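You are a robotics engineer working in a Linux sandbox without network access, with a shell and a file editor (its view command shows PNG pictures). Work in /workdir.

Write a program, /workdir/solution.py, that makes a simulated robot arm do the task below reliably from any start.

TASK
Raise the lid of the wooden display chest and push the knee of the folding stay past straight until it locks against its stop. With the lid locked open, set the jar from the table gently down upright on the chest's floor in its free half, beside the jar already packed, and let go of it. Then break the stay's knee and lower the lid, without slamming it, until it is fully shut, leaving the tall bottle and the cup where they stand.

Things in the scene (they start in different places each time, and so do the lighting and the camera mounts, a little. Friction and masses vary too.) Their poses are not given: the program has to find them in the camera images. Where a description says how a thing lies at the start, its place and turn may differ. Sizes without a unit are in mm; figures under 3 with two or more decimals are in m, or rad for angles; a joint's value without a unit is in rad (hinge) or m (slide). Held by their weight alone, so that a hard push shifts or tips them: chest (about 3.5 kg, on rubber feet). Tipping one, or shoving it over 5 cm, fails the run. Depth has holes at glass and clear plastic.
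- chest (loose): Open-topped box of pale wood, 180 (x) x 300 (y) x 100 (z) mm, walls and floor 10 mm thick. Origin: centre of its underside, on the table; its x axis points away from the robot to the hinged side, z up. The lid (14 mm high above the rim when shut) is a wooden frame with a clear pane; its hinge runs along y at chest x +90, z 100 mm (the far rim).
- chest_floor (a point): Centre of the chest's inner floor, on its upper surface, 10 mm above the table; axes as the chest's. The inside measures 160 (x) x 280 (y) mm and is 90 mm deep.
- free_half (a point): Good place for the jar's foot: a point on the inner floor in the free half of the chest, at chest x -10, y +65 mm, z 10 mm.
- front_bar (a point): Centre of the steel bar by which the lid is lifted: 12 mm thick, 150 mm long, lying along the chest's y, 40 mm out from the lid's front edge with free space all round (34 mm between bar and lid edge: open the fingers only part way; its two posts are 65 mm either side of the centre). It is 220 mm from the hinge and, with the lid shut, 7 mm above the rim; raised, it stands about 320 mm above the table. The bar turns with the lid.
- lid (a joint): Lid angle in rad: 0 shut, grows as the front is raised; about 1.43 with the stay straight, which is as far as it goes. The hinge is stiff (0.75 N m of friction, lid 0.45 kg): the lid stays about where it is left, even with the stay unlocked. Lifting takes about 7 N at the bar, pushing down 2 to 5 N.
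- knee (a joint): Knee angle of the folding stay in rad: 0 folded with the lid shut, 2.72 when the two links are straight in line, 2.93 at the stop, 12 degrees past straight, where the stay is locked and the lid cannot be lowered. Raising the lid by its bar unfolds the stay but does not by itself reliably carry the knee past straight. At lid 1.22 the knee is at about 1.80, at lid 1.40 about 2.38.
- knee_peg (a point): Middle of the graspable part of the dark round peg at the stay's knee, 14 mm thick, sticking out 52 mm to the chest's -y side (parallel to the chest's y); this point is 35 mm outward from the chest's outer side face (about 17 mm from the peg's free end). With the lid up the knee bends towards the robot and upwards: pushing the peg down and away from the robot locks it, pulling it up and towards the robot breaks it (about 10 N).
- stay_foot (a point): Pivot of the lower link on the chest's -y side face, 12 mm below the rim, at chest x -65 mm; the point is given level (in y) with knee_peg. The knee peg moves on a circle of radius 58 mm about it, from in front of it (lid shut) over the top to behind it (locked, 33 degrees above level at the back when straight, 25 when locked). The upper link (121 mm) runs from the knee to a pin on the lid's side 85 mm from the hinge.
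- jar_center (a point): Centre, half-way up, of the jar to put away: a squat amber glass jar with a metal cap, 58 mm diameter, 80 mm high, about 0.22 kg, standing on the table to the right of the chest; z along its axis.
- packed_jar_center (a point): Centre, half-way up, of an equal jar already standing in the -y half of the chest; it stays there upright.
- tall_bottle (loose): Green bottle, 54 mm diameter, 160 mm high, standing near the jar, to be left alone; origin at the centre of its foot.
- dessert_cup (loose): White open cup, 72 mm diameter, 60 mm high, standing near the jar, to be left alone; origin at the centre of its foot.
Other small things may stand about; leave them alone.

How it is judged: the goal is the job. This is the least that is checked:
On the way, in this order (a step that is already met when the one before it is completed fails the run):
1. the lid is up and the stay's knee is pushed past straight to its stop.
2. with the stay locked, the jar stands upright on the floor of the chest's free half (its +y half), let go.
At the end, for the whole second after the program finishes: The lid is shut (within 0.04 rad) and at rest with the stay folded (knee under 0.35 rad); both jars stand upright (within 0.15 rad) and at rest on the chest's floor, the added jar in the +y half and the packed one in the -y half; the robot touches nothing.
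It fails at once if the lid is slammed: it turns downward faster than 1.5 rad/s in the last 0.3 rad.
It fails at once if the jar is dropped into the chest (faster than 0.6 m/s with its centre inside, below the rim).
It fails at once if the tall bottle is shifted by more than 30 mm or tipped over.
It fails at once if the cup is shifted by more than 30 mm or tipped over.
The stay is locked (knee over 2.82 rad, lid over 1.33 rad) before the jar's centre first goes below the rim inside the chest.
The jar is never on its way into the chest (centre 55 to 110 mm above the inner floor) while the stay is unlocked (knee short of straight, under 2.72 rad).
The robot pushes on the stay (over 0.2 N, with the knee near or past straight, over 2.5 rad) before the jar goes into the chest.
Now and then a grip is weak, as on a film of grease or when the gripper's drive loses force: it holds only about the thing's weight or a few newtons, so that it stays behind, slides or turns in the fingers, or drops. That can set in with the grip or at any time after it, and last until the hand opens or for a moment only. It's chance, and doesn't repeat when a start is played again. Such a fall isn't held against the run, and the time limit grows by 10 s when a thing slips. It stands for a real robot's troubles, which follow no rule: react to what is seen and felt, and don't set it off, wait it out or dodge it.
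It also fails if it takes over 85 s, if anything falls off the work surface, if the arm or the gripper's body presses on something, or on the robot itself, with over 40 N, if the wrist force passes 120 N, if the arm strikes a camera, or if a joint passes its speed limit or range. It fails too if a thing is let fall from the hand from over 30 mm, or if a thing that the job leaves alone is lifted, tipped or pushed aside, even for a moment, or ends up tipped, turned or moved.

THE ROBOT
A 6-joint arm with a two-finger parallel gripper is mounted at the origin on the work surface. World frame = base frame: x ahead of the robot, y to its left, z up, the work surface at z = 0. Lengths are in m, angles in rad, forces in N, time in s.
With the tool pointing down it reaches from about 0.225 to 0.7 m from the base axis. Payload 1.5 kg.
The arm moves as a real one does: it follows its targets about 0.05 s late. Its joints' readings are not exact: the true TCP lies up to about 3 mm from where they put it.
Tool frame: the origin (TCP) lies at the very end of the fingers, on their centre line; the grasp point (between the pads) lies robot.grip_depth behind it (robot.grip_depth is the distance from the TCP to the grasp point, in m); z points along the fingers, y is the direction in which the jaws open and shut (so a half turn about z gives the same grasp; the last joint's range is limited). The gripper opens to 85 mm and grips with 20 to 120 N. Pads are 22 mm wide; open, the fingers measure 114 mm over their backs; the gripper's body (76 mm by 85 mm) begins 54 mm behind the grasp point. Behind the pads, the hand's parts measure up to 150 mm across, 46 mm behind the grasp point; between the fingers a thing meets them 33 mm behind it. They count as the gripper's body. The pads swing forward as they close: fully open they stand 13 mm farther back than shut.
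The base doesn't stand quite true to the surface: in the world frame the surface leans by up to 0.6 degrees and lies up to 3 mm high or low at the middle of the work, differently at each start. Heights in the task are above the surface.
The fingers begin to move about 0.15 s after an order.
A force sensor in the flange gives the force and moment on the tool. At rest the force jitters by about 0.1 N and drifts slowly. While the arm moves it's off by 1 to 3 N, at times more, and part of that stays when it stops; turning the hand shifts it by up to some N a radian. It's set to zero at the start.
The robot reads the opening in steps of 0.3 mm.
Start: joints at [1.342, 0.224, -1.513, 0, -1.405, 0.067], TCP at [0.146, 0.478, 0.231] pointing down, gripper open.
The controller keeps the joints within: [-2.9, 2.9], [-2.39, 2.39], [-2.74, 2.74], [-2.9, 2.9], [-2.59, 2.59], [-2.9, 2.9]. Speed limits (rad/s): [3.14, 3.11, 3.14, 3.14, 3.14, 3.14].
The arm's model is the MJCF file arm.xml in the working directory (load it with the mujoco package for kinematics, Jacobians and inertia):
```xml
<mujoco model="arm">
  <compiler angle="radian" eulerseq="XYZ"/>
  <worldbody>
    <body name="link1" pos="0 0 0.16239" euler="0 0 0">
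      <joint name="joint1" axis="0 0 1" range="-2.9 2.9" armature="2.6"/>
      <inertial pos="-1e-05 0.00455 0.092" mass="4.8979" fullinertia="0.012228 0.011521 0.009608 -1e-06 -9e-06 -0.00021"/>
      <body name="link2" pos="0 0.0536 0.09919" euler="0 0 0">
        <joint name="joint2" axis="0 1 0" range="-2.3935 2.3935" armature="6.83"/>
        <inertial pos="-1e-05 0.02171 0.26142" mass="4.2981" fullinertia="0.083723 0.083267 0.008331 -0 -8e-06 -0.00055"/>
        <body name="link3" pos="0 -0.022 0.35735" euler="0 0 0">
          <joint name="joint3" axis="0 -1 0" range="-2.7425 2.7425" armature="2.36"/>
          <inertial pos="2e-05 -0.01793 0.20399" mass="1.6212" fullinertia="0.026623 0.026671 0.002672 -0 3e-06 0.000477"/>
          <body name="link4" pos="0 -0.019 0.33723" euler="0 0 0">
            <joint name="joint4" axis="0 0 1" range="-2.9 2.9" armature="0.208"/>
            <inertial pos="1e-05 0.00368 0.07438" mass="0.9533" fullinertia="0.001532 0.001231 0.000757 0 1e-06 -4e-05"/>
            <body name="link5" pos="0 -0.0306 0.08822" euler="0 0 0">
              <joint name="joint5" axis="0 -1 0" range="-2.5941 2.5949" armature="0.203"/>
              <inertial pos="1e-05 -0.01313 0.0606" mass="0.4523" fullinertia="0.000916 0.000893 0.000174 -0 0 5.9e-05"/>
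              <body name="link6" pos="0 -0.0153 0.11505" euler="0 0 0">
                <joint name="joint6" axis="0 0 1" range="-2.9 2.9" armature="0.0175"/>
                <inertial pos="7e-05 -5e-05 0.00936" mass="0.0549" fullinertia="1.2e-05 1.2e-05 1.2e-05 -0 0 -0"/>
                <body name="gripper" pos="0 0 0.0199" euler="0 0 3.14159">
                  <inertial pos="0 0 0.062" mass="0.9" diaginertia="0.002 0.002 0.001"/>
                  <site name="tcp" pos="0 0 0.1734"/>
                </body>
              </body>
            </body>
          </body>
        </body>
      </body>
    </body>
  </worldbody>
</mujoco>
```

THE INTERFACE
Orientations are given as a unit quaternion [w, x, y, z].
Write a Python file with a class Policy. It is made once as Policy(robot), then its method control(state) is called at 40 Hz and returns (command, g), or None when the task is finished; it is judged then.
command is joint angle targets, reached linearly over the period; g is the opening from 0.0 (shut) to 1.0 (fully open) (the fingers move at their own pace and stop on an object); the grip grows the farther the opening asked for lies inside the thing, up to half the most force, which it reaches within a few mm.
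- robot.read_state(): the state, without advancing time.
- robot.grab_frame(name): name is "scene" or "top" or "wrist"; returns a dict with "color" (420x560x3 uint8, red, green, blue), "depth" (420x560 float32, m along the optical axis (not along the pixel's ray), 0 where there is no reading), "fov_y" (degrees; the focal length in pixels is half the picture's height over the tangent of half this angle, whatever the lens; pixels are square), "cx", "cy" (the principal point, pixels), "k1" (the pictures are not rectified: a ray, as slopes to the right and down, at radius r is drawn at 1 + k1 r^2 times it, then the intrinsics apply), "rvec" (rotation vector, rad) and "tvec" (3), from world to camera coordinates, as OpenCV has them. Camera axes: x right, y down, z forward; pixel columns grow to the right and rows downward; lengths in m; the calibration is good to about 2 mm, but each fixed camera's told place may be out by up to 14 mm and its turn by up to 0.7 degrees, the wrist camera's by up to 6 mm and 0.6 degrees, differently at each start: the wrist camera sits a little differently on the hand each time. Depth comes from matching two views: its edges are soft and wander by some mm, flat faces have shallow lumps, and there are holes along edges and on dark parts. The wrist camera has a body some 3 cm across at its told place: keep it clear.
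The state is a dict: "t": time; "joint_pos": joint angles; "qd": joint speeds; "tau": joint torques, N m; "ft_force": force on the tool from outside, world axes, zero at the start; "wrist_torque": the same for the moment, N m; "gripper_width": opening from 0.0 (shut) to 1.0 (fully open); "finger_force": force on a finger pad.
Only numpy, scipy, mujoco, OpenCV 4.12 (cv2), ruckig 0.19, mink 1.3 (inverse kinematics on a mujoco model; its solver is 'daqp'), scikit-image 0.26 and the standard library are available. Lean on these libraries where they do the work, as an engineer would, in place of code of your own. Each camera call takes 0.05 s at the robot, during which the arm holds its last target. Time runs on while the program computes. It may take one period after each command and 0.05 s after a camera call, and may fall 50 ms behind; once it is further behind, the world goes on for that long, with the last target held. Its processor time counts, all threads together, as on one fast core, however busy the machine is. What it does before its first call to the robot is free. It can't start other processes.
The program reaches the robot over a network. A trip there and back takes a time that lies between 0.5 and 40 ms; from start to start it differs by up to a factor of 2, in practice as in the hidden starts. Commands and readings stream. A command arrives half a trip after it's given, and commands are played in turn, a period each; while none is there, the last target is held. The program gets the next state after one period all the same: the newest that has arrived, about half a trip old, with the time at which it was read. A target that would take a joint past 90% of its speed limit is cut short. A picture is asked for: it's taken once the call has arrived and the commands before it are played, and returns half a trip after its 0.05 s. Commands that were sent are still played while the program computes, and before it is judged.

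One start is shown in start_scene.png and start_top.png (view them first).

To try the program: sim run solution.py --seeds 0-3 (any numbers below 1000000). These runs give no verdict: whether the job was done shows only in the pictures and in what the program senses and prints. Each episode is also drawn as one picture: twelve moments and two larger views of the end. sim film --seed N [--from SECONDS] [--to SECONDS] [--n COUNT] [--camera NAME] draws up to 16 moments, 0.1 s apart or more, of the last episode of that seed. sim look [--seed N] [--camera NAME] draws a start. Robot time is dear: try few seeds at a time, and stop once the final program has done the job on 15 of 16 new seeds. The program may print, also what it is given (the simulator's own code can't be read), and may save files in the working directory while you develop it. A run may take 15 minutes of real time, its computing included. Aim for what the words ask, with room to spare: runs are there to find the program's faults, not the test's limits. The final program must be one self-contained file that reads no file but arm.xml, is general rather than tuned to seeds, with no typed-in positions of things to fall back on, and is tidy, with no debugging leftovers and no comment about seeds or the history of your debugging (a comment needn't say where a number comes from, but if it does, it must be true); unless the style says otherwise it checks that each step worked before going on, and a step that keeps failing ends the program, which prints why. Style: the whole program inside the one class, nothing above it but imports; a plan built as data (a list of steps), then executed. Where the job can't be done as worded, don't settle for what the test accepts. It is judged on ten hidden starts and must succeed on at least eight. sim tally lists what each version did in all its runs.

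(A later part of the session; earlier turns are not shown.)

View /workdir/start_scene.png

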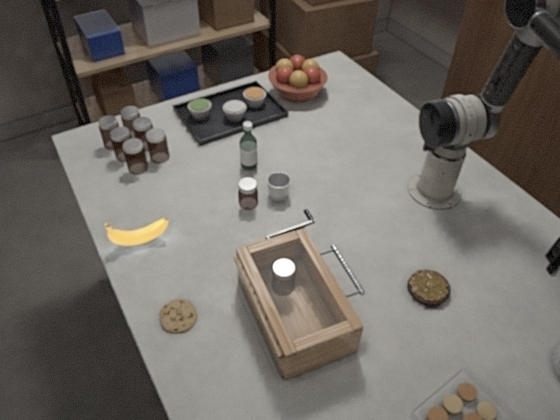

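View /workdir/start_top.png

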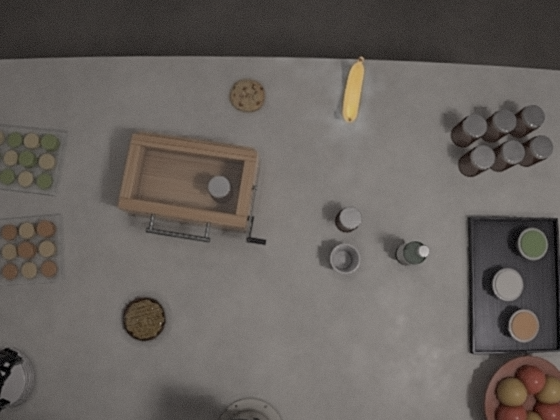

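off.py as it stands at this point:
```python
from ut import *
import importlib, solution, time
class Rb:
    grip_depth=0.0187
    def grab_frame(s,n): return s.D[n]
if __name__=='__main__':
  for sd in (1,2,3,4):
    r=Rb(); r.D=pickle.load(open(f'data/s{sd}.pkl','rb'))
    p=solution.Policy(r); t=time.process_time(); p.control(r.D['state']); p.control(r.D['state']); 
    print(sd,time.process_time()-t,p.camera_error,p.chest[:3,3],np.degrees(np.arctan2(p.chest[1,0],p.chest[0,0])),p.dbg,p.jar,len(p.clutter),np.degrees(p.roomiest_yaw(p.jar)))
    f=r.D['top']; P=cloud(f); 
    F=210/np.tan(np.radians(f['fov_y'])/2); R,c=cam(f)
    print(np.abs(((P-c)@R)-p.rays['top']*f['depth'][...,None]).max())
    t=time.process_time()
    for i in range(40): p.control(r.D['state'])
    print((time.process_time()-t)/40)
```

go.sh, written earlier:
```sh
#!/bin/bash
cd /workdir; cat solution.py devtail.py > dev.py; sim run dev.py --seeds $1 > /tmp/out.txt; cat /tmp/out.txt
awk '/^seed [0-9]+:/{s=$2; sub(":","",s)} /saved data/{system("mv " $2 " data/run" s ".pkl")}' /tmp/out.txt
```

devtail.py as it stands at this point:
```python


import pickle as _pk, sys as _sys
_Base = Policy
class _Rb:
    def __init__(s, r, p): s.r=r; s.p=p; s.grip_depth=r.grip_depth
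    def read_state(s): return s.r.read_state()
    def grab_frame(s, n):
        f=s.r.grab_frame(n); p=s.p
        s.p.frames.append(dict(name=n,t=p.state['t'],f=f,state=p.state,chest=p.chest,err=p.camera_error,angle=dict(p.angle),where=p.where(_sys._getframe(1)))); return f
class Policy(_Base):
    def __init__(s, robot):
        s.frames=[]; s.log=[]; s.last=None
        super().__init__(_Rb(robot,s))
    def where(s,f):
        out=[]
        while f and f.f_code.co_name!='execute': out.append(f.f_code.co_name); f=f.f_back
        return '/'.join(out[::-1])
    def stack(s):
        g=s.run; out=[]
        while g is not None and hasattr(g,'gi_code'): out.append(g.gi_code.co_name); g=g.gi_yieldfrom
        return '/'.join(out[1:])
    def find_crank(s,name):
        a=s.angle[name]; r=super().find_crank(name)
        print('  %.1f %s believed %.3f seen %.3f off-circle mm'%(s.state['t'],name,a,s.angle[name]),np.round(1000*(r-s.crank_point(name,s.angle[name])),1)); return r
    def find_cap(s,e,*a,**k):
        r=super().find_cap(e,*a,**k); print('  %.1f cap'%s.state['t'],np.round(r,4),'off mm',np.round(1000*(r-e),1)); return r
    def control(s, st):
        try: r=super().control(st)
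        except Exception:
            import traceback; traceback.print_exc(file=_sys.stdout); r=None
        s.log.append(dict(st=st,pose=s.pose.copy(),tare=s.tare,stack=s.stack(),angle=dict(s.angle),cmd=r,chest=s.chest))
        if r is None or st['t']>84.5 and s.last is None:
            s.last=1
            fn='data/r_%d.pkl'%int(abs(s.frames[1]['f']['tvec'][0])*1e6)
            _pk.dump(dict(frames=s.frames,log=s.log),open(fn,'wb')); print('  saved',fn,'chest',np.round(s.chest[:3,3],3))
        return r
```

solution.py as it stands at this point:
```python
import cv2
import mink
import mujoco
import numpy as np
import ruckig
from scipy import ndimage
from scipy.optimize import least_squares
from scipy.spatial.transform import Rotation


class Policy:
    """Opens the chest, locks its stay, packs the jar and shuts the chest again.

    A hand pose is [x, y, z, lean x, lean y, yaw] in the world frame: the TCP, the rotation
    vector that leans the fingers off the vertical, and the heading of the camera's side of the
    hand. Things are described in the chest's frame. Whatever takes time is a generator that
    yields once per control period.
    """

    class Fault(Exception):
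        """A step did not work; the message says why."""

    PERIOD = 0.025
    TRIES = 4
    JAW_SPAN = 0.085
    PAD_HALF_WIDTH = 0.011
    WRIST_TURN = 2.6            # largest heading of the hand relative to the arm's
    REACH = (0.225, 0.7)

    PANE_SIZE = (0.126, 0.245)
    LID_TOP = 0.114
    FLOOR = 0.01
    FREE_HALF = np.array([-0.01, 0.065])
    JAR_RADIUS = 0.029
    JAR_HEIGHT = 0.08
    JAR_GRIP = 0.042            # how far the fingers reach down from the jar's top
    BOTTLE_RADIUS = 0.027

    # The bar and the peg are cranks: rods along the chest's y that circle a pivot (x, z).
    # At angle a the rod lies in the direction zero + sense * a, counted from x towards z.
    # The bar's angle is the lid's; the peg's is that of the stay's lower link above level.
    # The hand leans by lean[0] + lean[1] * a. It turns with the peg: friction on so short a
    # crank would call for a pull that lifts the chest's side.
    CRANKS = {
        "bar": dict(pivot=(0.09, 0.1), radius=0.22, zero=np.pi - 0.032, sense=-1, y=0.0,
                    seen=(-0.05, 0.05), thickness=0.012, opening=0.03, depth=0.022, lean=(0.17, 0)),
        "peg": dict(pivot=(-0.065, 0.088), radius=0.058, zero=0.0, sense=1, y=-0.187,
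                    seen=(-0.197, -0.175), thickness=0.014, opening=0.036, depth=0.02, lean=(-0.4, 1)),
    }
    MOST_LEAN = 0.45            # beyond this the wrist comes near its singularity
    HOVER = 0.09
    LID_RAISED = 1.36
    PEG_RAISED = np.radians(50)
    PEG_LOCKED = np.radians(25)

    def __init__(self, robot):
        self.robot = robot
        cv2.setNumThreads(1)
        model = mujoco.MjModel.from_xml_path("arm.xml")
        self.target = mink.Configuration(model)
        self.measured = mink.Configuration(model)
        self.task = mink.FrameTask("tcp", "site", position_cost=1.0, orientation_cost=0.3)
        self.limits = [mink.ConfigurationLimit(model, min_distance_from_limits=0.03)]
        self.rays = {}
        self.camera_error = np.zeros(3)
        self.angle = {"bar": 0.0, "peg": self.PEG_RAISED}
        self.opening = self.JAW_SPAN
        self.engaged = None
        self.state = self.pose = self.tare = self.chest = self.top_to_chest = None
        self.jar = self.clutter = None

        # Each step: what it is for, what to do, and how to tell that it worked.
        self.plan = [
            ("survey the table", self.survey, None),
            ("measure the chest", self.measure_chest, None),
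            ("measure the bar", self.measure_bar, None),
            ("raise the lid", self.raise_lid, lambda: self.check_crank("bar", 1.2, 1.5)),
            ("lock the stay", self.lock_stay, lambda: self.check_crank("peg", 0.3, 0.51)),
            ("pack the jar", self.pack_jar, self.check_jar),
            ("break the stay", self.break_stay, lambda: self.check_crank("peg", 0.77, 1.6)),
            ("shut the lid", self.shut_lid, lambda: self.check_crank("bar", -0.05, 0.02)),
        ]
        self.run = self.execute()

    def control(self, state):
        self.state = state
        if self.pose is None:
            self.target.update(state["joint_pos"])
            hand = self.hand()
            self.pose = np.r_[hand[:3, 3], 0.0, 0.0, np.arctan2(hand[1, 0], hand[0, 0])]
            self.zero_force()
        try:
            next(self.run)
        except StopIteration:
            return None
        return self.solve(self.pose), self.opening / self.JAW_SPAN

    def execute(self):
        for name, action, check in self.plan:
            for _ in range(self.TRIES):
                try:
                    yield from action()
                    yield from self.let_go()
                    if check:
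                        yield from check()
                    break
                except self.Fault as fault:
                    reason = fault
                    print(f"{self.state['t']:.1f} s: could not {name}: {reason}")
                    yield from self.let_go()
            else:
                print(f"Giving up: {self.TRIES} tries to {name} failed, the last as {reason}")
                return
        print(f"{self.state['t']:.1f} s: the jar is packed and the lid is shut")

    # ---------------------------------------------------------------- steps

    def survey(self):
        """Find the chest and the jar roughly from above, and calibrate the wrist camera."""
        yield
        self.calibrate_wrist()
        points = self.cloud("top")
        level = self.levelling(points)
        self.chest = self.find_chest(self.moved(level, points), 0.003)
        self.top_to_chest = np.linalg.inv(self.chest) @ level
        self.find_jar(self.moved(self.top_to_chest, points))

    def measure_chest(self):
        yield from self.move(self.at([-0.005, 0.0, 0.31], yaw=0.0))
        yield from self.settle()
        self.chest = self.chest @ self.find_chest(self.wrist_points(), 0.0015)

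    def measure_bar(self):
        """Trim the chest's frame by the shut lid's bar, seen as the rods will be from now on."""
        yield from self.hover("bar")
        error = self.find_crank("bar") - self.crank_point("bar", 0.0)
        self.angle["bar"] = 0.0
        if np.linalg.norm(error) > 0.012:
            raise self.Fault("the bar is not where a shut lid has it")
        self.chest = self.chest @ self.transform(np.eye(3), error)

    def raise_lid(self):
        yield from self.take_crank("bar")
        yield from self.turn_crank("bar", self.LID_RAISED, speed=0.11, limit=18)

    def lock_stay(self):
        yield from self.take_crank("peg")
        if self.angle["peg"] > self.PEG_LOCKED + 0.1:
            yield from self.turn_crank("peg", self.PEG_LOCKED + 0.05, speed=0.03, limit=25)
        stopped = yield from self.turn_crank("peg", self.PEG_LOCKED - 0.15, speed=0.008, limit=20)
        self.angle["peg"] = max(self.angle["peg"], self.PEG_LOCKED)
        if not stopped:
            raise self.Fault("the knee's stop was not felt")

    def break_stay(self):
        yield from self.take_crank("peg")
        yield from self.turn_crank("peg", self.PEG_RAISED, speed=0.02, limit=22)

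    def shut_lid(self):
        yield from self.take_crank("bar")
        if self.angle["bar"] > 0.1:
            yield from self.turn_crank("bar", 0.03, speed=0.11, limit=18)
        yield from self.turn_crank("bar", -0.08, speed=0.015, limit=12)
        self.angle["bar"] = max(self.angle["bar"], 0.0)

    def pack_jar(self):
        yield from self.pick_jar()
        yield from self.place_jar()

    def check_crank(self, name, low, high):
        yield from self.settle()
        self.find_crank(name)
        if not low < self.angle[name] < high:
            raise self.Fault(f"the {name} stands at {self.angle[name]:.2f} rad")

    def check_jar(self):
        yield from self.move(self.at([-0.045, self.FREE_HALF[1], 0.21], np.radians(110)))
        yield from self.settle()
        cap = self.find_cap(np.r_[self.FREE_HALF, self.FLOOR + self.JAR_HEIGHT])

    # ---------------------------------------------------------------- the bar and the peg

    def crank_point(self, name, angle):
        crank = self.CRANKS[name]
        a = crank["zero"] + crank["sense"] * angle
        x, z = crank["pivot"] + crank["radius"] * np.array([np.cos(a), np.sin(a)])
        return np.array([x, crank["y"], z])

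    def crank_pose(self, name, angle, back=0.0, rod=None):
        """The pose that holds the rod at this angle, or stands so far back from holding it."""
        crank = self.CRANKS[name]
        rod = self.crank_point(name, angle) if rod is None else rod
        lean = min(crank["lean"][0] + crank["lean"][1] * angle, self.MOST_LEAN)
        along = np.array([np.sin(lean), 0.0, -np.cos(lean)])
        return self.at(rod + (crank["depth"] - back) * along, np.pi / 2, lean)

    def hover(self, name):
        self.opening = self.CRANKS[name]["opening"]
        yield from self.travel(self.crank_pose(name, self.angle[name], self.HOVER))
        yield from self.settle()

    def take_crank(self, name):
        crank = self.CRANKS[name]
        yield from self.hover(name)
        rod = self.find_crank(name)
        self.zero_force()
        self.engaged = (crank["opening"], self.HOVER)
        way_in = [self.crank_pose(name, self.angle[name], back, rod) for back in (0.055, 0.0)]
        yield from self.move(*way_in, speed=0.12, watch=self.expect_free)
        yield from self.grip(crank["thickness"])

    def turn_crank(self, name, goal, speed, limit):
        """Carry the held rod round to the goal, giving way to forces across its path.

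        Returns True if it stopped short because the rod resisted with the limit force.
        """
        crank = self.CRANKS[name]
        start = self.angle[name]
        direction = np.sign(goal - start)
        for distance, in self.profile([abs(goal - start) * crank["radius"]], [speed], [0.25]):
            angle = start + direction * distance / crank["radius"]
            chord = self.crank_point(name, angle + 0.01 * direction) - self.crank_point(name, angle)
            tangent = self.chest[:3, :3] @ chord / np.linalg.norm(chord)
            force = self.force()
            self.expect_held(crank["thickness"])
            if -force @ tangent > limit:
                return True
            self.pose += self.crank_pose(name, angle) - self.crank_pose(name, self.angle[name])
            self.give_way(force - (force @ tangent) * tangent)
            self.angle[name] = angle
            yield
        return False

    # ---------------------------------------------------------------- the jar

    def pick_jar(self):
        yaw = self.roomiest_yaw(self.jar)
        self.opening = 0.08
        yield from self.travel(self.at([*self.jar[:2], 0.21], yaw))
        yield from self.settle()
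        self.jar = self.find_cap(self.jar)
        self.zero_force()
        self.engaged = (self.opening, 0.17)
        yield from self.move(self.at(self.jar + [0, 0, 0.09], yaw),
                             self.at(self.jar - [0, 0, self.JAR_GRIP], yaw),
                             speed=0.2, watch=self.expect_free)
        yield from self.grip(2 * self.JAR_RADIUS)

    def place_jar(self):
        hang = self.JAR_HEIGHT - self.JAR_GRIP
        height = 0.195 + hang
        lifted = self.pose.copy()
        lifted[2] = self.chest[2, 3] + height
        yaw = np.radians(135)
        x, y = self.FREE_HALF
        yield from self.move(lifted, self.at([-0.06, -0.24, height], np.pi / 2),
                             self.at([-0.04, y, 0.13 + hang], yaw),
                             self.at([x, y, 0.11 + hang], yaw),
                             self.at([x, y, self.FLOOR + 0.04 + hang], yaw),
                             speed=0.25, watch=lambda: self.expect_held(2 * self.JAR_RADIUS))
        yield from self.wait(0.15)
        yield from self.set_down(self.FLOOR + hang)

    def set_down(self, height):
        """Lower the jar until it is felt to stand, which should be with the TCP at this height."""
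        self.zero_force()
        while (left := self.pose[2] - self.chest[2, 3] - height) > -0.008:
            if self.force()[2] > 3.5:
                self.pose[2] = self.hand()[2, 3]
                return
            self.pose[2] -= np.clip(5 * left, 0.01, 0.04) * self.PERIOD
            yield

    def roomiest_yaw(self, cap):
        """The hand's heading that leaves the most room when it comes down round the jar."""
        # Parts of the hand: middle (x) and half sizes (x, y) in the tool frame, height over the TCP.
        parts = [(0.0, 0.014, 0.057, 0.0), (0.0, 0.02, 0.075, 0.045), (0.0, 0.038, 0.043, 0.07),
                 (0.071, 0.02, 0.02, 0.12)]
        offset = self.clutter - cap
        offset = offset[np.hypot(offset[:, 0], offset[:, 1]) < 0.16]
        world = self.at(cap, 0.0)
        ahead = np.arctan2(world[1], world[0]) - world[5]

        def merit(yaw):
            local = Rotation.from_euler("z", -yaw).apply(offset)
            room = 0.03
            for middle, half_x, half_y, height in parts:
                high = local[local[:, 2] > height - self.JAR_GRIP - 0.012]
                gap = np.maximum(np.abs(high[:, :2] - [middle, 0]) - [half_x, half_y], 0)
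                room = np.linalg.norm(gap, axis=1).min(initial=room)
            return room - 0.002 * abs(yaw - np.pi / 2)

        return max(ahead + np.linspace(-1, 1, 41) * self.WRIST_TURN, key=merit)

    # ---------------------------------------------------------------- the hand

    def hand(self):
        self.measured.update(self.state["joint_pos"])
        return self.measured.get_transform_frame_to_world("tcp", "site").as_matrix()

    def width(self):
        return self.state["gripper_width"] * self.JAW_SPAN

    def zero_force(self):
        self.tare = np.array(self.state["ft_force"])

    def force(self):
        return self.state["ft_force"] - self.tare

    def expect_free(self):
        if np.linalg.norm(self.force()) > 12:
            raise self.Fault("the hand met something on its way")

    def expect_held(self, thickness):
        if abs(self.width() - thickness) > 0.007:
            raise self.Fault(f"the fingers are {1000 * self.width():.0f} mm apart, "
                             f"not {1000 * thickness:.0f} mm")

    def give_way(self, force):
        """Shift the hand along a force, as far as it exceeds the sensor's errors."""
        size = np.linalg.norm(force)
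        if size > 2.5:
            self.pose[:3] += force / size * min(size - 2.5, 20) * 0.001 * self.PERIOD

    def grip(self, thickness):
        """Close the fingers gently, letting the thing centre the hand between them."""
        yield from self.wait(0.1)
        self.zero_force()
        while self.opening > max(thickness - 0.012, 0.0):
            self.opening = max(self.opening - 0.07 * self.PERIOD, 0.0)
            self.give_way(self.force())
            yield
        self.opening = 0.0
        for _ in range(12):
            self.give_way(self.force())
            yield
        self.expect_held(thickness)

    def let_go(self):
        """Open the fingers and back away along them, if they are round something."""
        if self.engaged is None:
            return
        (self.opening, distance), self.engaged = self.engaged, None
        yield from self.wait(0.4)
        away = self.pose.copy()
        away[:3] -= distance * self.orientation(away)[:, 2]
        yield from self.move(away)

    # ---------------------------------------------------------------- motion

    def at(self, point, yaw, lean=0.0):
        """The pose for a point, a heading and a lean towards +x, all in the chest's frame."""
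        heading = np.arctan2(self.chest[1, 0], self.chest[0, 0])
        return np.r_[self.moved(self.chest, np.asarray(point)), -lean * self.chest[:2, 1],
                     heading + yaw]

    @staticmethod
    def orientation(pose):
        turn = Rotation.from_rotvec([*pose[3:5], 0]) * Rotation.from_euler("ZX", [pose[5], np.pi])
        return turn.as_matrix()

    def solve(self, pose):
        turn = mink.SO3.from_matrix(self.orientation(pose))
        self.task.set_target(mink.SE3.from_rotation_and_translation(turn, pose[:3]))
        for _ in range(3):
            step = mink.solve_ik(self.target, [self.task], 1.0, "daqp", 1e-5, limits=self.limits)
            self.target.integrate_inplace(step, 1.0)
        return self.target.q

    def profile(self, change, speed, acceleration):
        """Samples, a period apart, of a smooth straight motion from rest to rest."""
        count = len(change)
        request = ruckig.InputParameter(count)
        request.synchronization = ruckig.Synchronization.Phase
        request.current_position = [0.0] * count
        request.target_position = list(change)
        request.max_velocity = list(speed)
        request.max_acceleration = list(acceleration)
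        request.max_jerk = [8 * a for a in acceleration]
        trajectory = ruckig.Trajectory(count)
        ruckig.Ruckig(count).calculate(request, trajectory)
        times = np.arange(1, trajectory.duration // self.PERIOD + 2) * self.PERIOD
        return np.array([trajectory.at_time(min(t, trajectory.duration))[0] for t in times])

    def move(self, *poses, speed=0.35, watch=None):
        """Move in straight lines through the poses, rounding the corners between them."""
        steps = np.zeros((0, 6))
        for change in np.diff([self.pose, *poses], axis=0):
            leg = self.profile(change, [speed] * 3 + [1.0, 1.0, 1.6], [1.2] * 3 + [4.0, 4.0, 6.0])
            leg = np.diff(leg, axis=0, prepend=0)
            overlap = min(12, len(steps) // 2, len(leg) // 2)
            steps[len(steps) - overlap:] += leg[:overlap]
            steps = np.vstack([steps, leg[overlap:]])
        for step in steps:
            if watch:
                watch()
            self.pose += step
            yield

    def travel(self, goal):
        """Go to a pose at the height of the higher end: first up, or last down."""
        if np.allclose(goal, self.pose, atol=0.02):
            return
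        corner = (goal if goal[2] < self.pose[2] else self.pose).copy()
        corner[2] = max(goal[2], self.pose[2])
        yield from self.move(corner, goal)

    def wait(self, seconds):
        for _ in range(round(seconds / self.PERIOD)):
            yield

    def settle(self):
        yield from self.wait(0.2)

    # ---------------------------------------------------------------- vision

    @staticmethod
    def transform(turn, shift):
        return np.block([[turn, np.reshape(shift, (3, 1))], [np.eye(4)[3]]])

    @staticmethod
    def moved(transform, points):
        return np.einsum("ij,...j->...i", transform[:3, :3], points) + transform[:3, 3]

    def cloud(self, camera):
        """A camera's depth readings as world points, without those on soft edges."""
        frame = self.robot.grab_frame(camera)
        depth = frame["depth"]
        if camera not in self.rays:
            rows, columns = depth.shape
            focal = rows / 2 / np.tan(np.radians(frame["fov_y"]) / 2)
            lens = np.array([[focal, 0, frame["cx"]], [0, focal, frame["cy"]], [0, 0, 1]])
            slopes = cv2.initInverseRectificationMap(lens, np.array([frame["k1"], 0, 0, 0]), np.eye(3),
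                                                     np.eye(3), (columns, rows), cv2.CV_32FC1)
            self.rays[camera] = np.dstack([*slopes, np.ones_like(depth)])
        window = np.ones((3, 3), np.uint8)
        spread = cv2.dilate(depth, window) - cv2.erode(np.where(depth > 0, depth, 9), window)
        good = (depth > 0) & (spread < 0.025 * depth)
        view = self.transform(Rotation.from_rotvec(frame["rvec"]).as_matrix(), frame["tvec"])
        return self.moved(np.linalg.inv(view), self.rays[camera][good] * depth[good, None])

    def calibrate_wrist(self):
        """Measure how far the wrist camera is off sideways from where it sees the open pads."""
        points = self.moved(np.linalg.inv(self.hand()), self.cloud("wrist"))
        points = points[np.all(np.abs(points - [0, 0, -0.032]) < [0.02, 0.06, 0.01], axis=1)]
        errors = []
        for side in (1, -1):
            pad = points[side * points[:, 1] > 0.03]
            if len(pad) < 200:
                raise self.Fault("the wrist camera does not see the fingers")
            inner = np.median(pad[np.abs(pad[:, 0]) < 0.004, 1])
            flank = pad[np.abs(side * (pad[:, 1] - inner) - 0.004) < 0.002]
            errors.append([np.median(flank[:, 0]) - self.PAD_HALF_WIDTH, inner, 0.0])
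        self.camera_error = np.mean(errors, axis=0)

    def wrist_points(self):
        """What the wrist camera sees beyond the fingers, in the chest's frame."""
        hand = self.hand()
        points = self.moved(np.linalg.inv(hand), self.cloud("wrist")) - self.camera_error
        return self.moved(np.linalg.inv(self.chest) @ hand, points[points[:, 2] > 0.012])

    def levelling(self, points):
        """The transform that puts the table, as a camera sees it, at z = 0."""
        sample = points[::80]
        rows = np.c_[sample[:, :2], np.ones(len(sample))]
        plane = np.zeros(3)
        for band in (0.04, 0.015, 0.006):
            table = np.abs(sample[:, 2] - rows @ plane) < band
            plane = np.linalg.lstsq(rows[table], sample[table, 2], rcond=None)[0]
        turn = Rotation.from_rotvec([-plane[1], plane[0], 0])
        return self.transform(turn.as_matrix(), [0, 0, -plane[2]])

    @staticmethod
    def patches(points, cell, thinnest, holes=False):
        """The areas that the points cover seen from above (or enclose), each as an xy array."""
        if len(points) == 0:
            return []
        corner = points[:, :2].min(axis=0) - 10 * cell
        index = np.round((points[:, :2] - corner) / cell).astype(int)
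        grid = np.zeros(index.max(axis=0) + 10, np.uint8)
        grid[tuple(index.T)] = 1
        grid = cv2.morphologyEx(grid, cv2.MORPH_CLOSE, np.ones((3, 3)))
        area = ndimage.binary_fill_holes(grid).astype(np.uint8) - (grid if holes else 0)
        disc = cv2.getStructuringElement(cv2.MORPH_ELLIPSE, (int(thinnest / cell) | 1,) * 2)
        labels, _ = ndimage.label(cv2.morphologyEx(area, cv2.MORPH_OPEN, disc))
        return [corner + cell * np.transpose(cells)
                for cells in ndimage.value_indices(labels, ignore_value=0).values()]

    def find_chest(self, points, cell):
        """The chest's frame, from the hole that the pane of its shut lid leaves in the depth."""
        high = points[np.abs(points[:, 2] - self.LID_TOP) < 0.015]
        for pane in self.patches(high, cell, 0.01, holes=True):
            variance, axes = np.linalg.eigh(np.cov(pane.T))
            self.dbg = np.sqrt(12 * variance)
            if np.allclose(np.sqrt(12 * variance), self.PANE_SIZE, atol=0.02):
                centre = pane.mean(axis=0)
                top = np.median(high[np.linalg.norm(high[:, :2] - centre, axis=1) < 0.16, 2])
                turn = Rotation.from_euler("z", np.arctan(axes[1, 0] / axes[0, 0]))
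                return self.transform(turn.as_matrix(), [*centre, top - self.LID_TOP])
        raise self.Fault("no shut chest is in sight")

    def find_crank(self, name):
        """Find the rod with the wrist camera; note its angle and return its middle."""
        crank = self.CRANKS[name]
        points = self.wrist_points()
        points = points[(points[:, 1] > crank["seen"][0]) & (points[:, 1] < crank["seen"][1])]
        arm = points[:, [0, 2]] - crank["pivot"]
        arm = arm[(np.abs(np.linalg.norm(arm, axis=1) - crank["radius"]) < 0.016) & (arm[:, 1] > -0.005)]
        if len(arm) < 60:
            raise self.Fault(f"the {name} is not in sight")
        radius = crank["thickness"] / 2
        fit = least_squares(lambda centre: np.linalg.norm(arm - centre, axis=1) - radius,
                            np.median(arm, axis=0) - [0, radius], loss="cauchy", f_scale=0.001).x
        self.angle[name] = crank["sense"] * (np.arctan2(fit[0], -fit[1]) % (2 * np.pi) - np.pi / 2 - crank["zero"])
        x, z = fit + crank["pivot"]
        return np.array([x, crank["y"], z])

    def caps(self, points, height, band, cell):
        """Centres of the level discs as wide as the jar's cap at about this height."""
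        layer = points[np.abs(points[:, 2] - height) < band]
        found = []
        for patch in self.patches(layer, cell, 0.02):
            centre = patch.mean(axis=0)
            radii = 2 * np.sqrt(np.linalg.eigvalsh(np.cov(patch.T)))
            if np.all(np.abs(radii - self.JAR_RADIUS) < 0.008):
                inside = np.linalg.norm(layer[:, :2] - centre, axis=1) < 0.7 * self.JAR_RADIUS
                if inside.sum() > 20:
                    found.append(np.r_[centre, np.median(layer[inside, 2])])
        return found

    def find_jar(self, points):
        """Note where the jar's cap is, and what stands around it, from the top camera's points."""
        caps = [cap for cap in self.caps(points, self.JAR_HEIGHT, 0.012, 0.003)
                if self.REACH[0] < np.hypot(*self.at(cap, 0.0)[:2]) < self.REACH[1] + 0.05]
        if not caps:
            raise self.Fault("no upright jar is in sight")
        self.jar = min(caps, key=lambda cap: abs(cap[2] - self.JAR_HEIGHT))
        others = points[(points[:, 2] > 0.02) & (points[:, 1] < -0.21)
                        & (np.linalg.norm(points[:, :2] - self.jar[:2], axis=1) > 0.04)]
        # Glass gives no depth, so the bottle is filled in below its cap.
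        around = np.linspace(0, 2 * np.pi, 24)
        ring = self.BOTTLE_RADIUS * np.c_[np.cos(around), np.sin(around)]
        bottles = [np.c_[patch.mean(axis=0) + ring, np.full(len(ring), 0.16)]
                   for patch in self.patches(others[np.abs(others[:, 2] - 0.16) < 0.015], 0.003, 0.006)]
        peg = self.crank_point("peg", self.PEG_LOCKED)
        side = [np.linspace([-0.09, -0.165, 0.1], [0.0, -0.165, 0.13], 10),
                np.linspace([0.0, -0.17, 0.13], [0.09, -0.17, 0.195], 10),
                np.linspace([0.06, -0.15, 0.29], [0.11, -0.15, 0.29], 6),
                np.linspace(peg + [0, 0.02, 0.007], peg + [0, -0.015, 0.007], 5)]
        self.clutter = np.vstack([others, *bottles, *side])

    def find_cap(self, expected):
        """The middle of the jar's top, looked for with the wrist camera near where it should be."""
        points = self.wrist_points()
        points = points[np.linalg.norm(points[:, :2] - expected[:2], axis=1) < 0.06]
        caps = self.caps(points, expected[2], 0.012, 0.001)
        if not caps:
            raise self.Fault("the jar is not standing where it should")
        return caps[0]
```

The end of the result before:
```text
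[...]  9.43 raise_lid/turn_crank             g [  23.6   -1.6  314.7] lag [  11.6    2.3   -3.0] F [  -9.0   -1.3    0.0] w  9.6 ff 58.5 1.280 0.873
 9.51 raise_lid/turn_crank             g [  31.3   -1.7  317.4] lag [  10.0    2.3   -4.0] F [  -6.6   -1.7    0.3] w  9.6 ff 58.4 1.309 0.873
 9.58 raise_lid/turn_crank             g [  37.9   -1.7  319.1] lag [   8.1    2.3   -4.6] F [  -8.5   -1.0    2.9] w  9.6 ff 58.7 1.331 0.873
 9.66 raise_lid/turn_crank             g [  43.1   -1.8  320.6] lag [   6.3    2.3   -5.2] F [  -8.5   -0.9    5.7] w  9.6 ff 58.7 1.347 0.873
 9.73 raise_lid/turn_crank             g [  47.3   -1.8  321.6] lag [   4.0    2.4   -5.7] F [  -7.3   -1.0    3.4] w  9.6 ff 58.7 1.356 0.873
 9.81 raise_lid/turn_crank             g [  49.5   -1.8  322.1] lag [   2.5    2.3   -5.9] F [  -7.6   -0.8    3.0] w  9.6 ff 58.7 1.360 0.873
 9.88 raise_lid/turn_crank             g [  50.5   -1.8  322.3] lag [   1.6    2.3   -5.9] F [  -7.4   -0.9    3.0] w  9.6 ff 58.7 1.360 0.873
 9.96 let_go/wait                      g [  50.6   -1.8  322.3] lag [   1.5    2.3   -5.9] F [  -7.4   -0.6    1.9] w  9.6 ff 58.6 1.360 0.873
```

```bash
cd /workdir; cat > ed.py <<'E'
s=open('solution.py').read()
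def rep(a,b):
    global s
    assert s.count(a)>=1,a
    s=s.replace(a,b)
def between(a,b,new):
    global s
    i=s.index(a); j=s.index(b,i) if b else len(s); s=s[:i]+new+s[j:]
def save(): open('solution.py','w').write(s)
E
python - <<'E'
from ed import *
between("    def pack_jar","    def check_crank",'''    def pack_jar(self):
        if self.jar_tried:
            yield from self.travel(self.home)
            yield from self.settle()
            self.find_jar(self.moved(self.top_to_chest, self.cloud("top")))
        self.jar_tried = True
        if not self.in_chest(self.jar):
            yield from self.pick_jar()
            yield from self.place_jar()

''')
between("    def check_jar","    # ------",'''    def check_jar(self):
        yield from self.travel(self.at([-0.045, self.FREE_HALF[1], 0.22], np.radians(110)))
        yield from self.settle()
        x, y, z = self.find_cap(self.jar)
        if y < 0.01 or abs(z - self.FLOOR - self.JAR_HEIGHT) > 0.007:
            raise self.Fault("it does not stand on the floor of the free half")

''')
between("    def pick_jar","    def set_down",'''    @staticmethod
    def in_chest(point):
        return abs(point[0]) < 0.08 and abs(point[1]) < 0.14

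    def pick_jar(self):
        """Grip the jar from above and lift it a little; put it back if it slides."""
        yaw = self.roomiest_yaw(self.jar)
        self.opening = 0.08
        yield from self.travel(self.at([*self.jar[:2], 0.21], yaw))
        yield from self.settle()
        self.jar = self.find_cap(self.jar)
        hold = self.jar - [0, 0, self.JAR_GRIP]
        self.zero_force()
        self.engaged = (self.opening, 0.17)
        yield from self.move(self.at(self.jar + [0, 0, 0.09], yaw), self.at(hold, yaw),
                             speed=0.2, watch=self.expect_free)
        yield from self.grip(2 * self.JAR_RADIUS)
        before = self.cap_in_hand()
        yield from self.move(self.at(hold + [0, 0, 0.025], yaw), speed=0.1)
        yield from self.wait(0.1)
        self.expect_held(2 * self.JAR_RADIUS)
        if self.cap_in_hand() - before > 0.004:
            yield from self.set_down(hold[2])
            raise self.Fault("it slides in the fingers")

    def place_jar(self):
        """Carry the jar round the stay, in over the front wall and down onto the floor."""
        hang = self.JAR_HEIGHT - self.JAR_GRIP
        x, y = self.FREE_HALF
        corner = np.array([-0.15, min(self.jar[1], -0.16) if self.jar[1] > -0.24 else -0.22])
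        route = np.vstack([np.linspace(self.jar[:2], corner, 30), np.linspace(corner, [-0.15, y], 30)])
        passed = KDTree(route).query(self.clutter[:, :2], distance_upper_bound=0.07)[0] < np.inf
        over_rim = self.RIM + 0.035 + hang
        height = max(self.clutter[passed, 2].max(initial=0) + 0.035 + hang, over_rim)
        lifted = self.pose.copy()
        lifted[2] = self.chest[2, 3] + height
        yaw = np.radians(135)
        yield from self.move(lifted, self.at([*corner, height], np.pi / 2),
                             self.at([-0.15, y, over_rim], yaw), self.at([x, y, over_rim], yaw),
                             self.at([x, y, self.FLOOR + 0.04 + hang], yaw),
                             speed=0.25, watch=lambda: self.expect_held(2 * self.JAR_RADIUS))
        yield from self.wait(0.15)
        yield from self.set_down(self.FLOOR + hang)
        self.jar = np.array([x, y, self.FLOOR + self.JAR_HEIGHT])

''')
rep("corner = np.array([-0.15, min(self.jar[1], -0.16) if self.jar[1] > -0.24 else -0.22])","corner = np.array([-0.15, max(self.jar[1], -0.24)])")
between("    def expect_held","    def give_way",'''    def expect_held(self, thickness):
        if self.width() < thickness / 2:
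            raise self.Fault("it slipped out of the fingers")

''')
rep('''            yield
        self.expect_held(thickness)
''','''            yield
        if abs(self.width() - thickness) > 0.007:
            raise self.Fault(f"the fingers closed to {1000 * self.width():.0f} mm")
''')
rep("from scipy.spatial.transform","from scipy.spatial import KDTree\nfrom scipy.spatial.transform")
rep("    FLOOR = 0.01\n","    RIM = 0.1\n    FLOOR = 0.01\n")
rep("        self.jar = self.clutter = None\n","        self.home = self.jar = self.clutter = None\n        self.jar_tried = False\n")
rep("            self.zero_force()\n        try","            self.home = self.pose.copy()\n            self.zero_force()\n        try")
rep('0.03, speed=0.11, limit=18','0.03, speed=0.11, limit=15')
between("    def wrist_points","    def levelling",'''    def tool_points(self):
        """What the wrist camera sees, in the tool frame."""
        return self.moved(np.linalg.inv(self.hand()), self.cloud("wrist")) - self.camera_error

    def wrist_points(self):
        """What the wrist camera sees beyond the fingers, in the chest's frame."""
        points = self.tool_points()
        return self.moved(np.linalg.inv(self.chest) @ self.hand(), points[points[:, 2] > 0.012])

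    def cap_in_hand(self):
        """The tool z of the held jar's top; that of the fingertips if it is not seen."""
        points = self.tool_points()
        cap = points[np.all(np.abs(points - [0.008, 0, -0.02]) < [0.012, 0.012, 0.032], axis=1)]
        return np.median(cap[:, 2]) if len(cap) > 50 else 0.0

''')
rep('''        points = self.moved(np.linalg.inv(self.hand()), self.cloud("wrist"))
        points = points[np.all''','''        self.camera_error = np.zeros(3)
        points = self.tool_points()
        points = points[np.all''')
between("    def caps","    def find_cap",'''    def caps(self, points, cell):
        """Centres of the discs with the size and height of a jar's cap that stand clear."""
        layer = points[np.abs(points[:, 2] - self.JAR_HEIGHT - self.FLOOR / 2) < 0.015]
        found = []
        for patch in self.patches(layer, cell, 0.02):
            centre = patch.mean(axis=0)
            radii = 2 * np.sqrt(np.linalg.eigvalsh(np.cov(patch.T)))
            if np.all(np.abs(radii - self.CAP_RADIUS) < 0.007):
                distance = np.linalg.norm(points[:, :2] - centre, axis=1)
                top = points[distance < 0.018, 2]
                around = points[np.abs(distance - 0.043) < 0.007, 2]
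                if len(top) > 50 and np.std(top) < 0.006 and np.sum(around < 0.04) > 0.3 * len(around):
                    found.append(np.r_[centre, np.median(top)])
        return found

    def find_jar(self, points):
        """Note where the jar's cap is, and what stands about it, from the top camera's points."""
        caps = [cap for cap in self.caps(points, 0.003)
                if self.REACH[0] < np.hypot(*self.at(cap, 0.0)[:2]) < self.REACH[1]
                and not (self.in_chest(cap) and cap[1] < 0)]
        if not caps:
            raise self.Fault("no upright jar is in sight")
        self.jar = min(caps, key=lambda cap: np.hypot(*cap[:2]))
        others = points[(points[:, 2] > 0.02)
                        & np.any(np.abs(points[:, :2]) > [0.145, 0.21], axis=1)
                        & (np.linalg.norm(points[:, :2] - self.jar[:2], axis=1) > 0.04)]
        # Glass gives no depth, so the bottle is filled in below its cap.
        around = np.linspace(0, 2 * np.pi, 24)
        ring = self.BOTTLE_RADIUS * np.c_[np.cos(around), np.sin(around)]
        tops = others[np.abs(others[:, 2] - self.BOTTLE_HEIGHT) < 0.015]
        bottles = [np.c_[patch.mean(axis=0) + ring, np.full(len(ring), self.BOTTLE_HEIGHT)]
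                   for patch in self.patches(tops, 0.003, 0.006)]
        edges = [np.linspace(start, end, 30) for start, end in self.OPEN_CHEST]
        self.clutter = np.vstack([others, *bottles, *edges])

''')
between("    def find_cap",None,'''    def find_cap(self, expected):
        """The middle of the jar's top, looked for with the wrist camera near where it should be."""
        points = self.wrist_points()
        caps = self.caps(points[np.linalg.norm(points[:, :2] - expected[:2], axis=1) < 0.075], 0.001)
        if not caps:
            raise self.Fault("it does not stand where it should")
        return min(caps, key=lambda cap: np.linalg.norm(cap - expected))
''')
rep("    BOTTLE_RADIUS = 0.027\n",'''    CAP_RADIUS = 0.026
    BOTTLE_RADIUS = 0.027
    BOTTLE_HEIGHT = 0.16
    # Top edges of the open chest: front wall, side wall, upper link, peg and lid.
    OPEN_CHEST = [((-0.09, 0.15, 0.1), (-0.09, -0.15, 0.1)),
                  ((-0.09, -0.15, 0.1), (0.09, -0.15, 0.1)),
                  ((-0.012, -0.17, 0.12), (0.09, -0.17, 0.195)),
                  ((-0.012, -0.17, 0.12), (-0.012, -0.202, 0.12)),
                  ((0.06, -0.15, 0.28), (0.1, -0.15, 0.28))]
''')
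save()
E
python - <<'E'
s=open('/workdir/devtail.py').read()
s=s.replace("    def control(s, st):","""    def cap_in_hand(s):
        r=super().cap_in_hand(); print('  %.1f cap in hand %.4f'%(s.state['t'],r)); return r
    def roomiest_yaw(s,c):
        r=super().roomiest_yaw(c); print('  yaw %.0f'%np.degrees(r)); return r
    def control(s, st):""")
open('/workdir/devtail.py','w').write(s)
E
python off.py | grep '^[1-4] '; ./go.sh 2,5,9,11
```

```text
1 0.5030580359999999 [-0.0011 -0.0038  0.    ] [ 0.4931  0.2944 -0.0017] 8.098404882671499 [0.1252 0.2449] [-0.0729 -0.5238  0.0815] 13899 108.06151154710956
2 0.48293285100000016 [-0.0032  0.001   0.    ] [ 0.6168  0.0591 -0.0022] -7.46917351259568 [0.126  0.2448] [-0.0596 -0.463   0.0805] 14193 -23.33233637373985
3 0.47245795999999984 [0.0016 0.0006 0.    ] [ 0.6091  0.0104 -0.0021] 0.835593414736692 [0.1255 0.2451] [-0.1358 -0.2835  0.0826] 14997 88.39473136661702
4 0.44476959999999943 [0.0023 0.0006 0.    ] [ 0.5631  0.0411 -0.0029] -7.791676583906451 [0.1258 0.2432] [ 0.0468 -0.3351  0.0813] 14203 -42.3396469481131
seed 2: ran (48.78 s)
  peaks (forces smoothed over 0.04 s; joint_speed as a share of its limit): {'wrist_N': 28.52, 'joint_speed': 0.56}
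  printed:
      4.4 bar believed 0.000 seen 0.007 off-circle mm [-1.2  0.   0. ]
      4.7 bar believed 0.000 seen 0.000 off-circle mm [ 0.1  0.  -0. ]
      11.2 bar believed 1.360 seen 1.370 off-circle mm [ 0.   0.  -0.2]
      13.1 peg believed 0.873 seen 0.936 off-circle mm [-1.3  0.  -1.7]
      18.4 peg believed 0.436 seen 0.416 off-circle mm [-2.   0.  -0.9]
      yaw -25
      20.6 cap [-0.066  -0.4671  0.0762] off mm [-6.1 -5.4 -4.1]
      22.8 cap in hand -0.0424
      23.5 cap in hand -0.0424
      32.0 cap [-0.0086  0.0648  0.0905] off mm [ 1.4 -0.2  0.5]
      33.7 peg believed 0.416 seen 0.418 off-circle mm [-2.1  0.  -0.9]
      38.5 peg believed 0.873 seen 0.923 off-circle mm [-1.4  0.  -1.9]
      40.4 bar believed 1.370 seen 1.375 off-circle mm [ 0.   0.  -0.1]
      47.4 bar believed 0.004 seen 0.000 off-circle mm [ 0.1  0.  -0. ]
    47.4 s: the jar is packed and the lid is shut
      saved data/r_65400.pkl chest [ 0.606  0.056 -0.001]
seed 5: ran (47.12 s)
  peaks (forces smoothed over 0.04 s; joint_speed as a share of its limit): {'wrist_N': 27.24, 'joint_speed': 0.53}
  printed:
      4.2 bar believed 0.000 seen 0.008 off-circle mm [-1.3  0.   0.1]
      4.5 bar believed 0.000 seen -0.000 off-circle mm [ 0.1  0.  -0. ]
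      11.0 bar believed 1.360 seen 1.370 off-circle mm [ 0.1  0.  -0.6]
      12.9 peg believed 0.873 seen 0.925 off-circle mm [-1.2  0.  -1.6]
      18.2 peg believed 0.436 seen 0.404 off-circle mm [-1.6  0.  -0.7]
      yaw 123
      19.7 cap [-0.0122 -0.3612  0.0762] off mm [-5.3  0.2 -6.6]
      21.9 cap in hand -0.0422
      22.5 cap in hand -0.0422
      30.3 cap [-0.01    0.0651  0.0903] off mm [-0.   0.1  0.3]
      32.0 peg believed 0.404 seen 0.401 off-circle mm [-1.1  0.  -0.5]
      36.9 peg believed 0.873 seen 0.918 off-circle mm [-0.9  0.  -1.2]
      38.8 bar believed 1.370 seen 1.370 off-circle mm [ 0.1  0.  -0.6]
      45.7 bar believed 0.002 seen -0.000 off-circle mm [ 0.3  0.  -0. ]
    45.7 s: the jar is packed and the lid is shut
      saved data/r_46309.pkl chest [ 0.557  0.061 -0.003]
seed 9: ran (49.61 s, 0.05 s of it while the program computed)
  peaks (forces smoothed over 0.04 s; joint_speed as a share of its limit): {'wrist_N': 28.57, 'joint_speed': 0.47}
  printed:
      4.3 bar believed 0.000 seen 0.011 off-circle mm [-3.4  0.   0.1]
      4.6 bar believed 0.000 seen -0.000 off-circle mm [ 0.  0. -0.]
      11.1 bar believed 1.360 seen 1.371 off-circle mm [ 0.3  0.  -1.9]
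      13.0 peg believed 0.873 seen 0.976 off-circle mm [-1.3  0.  -1.9]
      18.3 peg believed 0.436 seen 0.436 off-circle mm [-1.7  0.  -0.8]
      yaw -66
      20.9 cap [-0.0719 -0.4405  0.0804] off mm [-10.4  -0.4   1. ]
      23.2 cap in hand -0.0420
      23.8 cap in hand -0.0419
      32.9 cap [-0.0081  0.0654  0.0889] off mm [ 1.9  0.4 -1.1]
      34.6 peg believed 0.436 seen 0.435 off-circle mm [-1.7  0.  -0.8]
      39.3 peg believed 0.873 seen 0.918 off-circle mm [-1.4  0.  -1.8]
      41.2 bar believed 1.371 seen 1.391 off-circle mm [ 0.3  0.  -1.9]
      48.2 bar believed 0.002 seen -0.000 off-circle mm [ 0.1  0.  -0. ]
    48.2 s: the jar is packed and the lid is shut
      saved data/r_32355.pkl chest [0.576 0.108 0.001]
seed 11: ran (57.89 s, 0.12 s of it while the program computed)
  peaks (forces smoothed over 0.04 s; joint_speed as a share of its limit): {'wrist_N': 27.72, 'joint_speed': 0.46}
  printed:
      4.4 bar believed 0.000 seen 0.003 off-circle mm [ 0.1  0.  -0. ]
      4.7 bar believed 0.000 seen 0.000 off-circle mm [-0.1  0.   0. ]
      11.2 bar believed 1.360 seen 1.363 off-circle mm [-0.1  0.   0.5]
      13.1 peg believed 0.873 seen 0.975 off-circle mm [-0.5  0.  -0.7]
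      18.2 peg believed 0.436 seen 0.454 off-circle mm [-1.1  0.  -0.5]
      yaw 66
      19.6 cap [-0.1176 -0.3491  0.0808] off mm [-6.2 -1.9  0.4]
      21.8 cap in hand -0.0414
      22.4 cap in hand -0.0414
    23.1 s: could not pack the jar: it slipped out of the fingers
      yaw 81
      30.9 cap [-0.1341 -0.3414  0.0807] off mm [-5.3  0.9  0.1]
      33.1 cap in hand -0.0414
      33.8 cap in hand -0.0414
      41.1 cap [-0.0086  0.0664  0.0906] off mm [1.4 1.4 0.6]
      42.8 peg believed 0.454 seen 0.453 off-circle mm [-1.1  0.  -0.5]
      47.4 peg believed 0.873 seen 0.907 off-circle mm [-0.2  0.  -0.3]
      49.3 bar believed 1.363 seen 1.384 off-circle mm [-0.1  0.   0.5]
      56.5 bar believed 0.000 seen -0.000 off-circle mm [ 0.1  0.  -0. ]
    56.5 s: the jar is packed and the lid is shut
      saved data/r_34010.pkl chest [ 0.556  0.015 -0.004]
seed 2 drawn, picture: /workdir/pics/film_13_2.png
seed 5 drawn, picture: /workdir/pics/film_13_5.png
seed 9 drawn, picture: /workdir/pics/film_13_9.png
seed 11 drawn, picture: /workdir/pics/film_13_11.png
4 run
```

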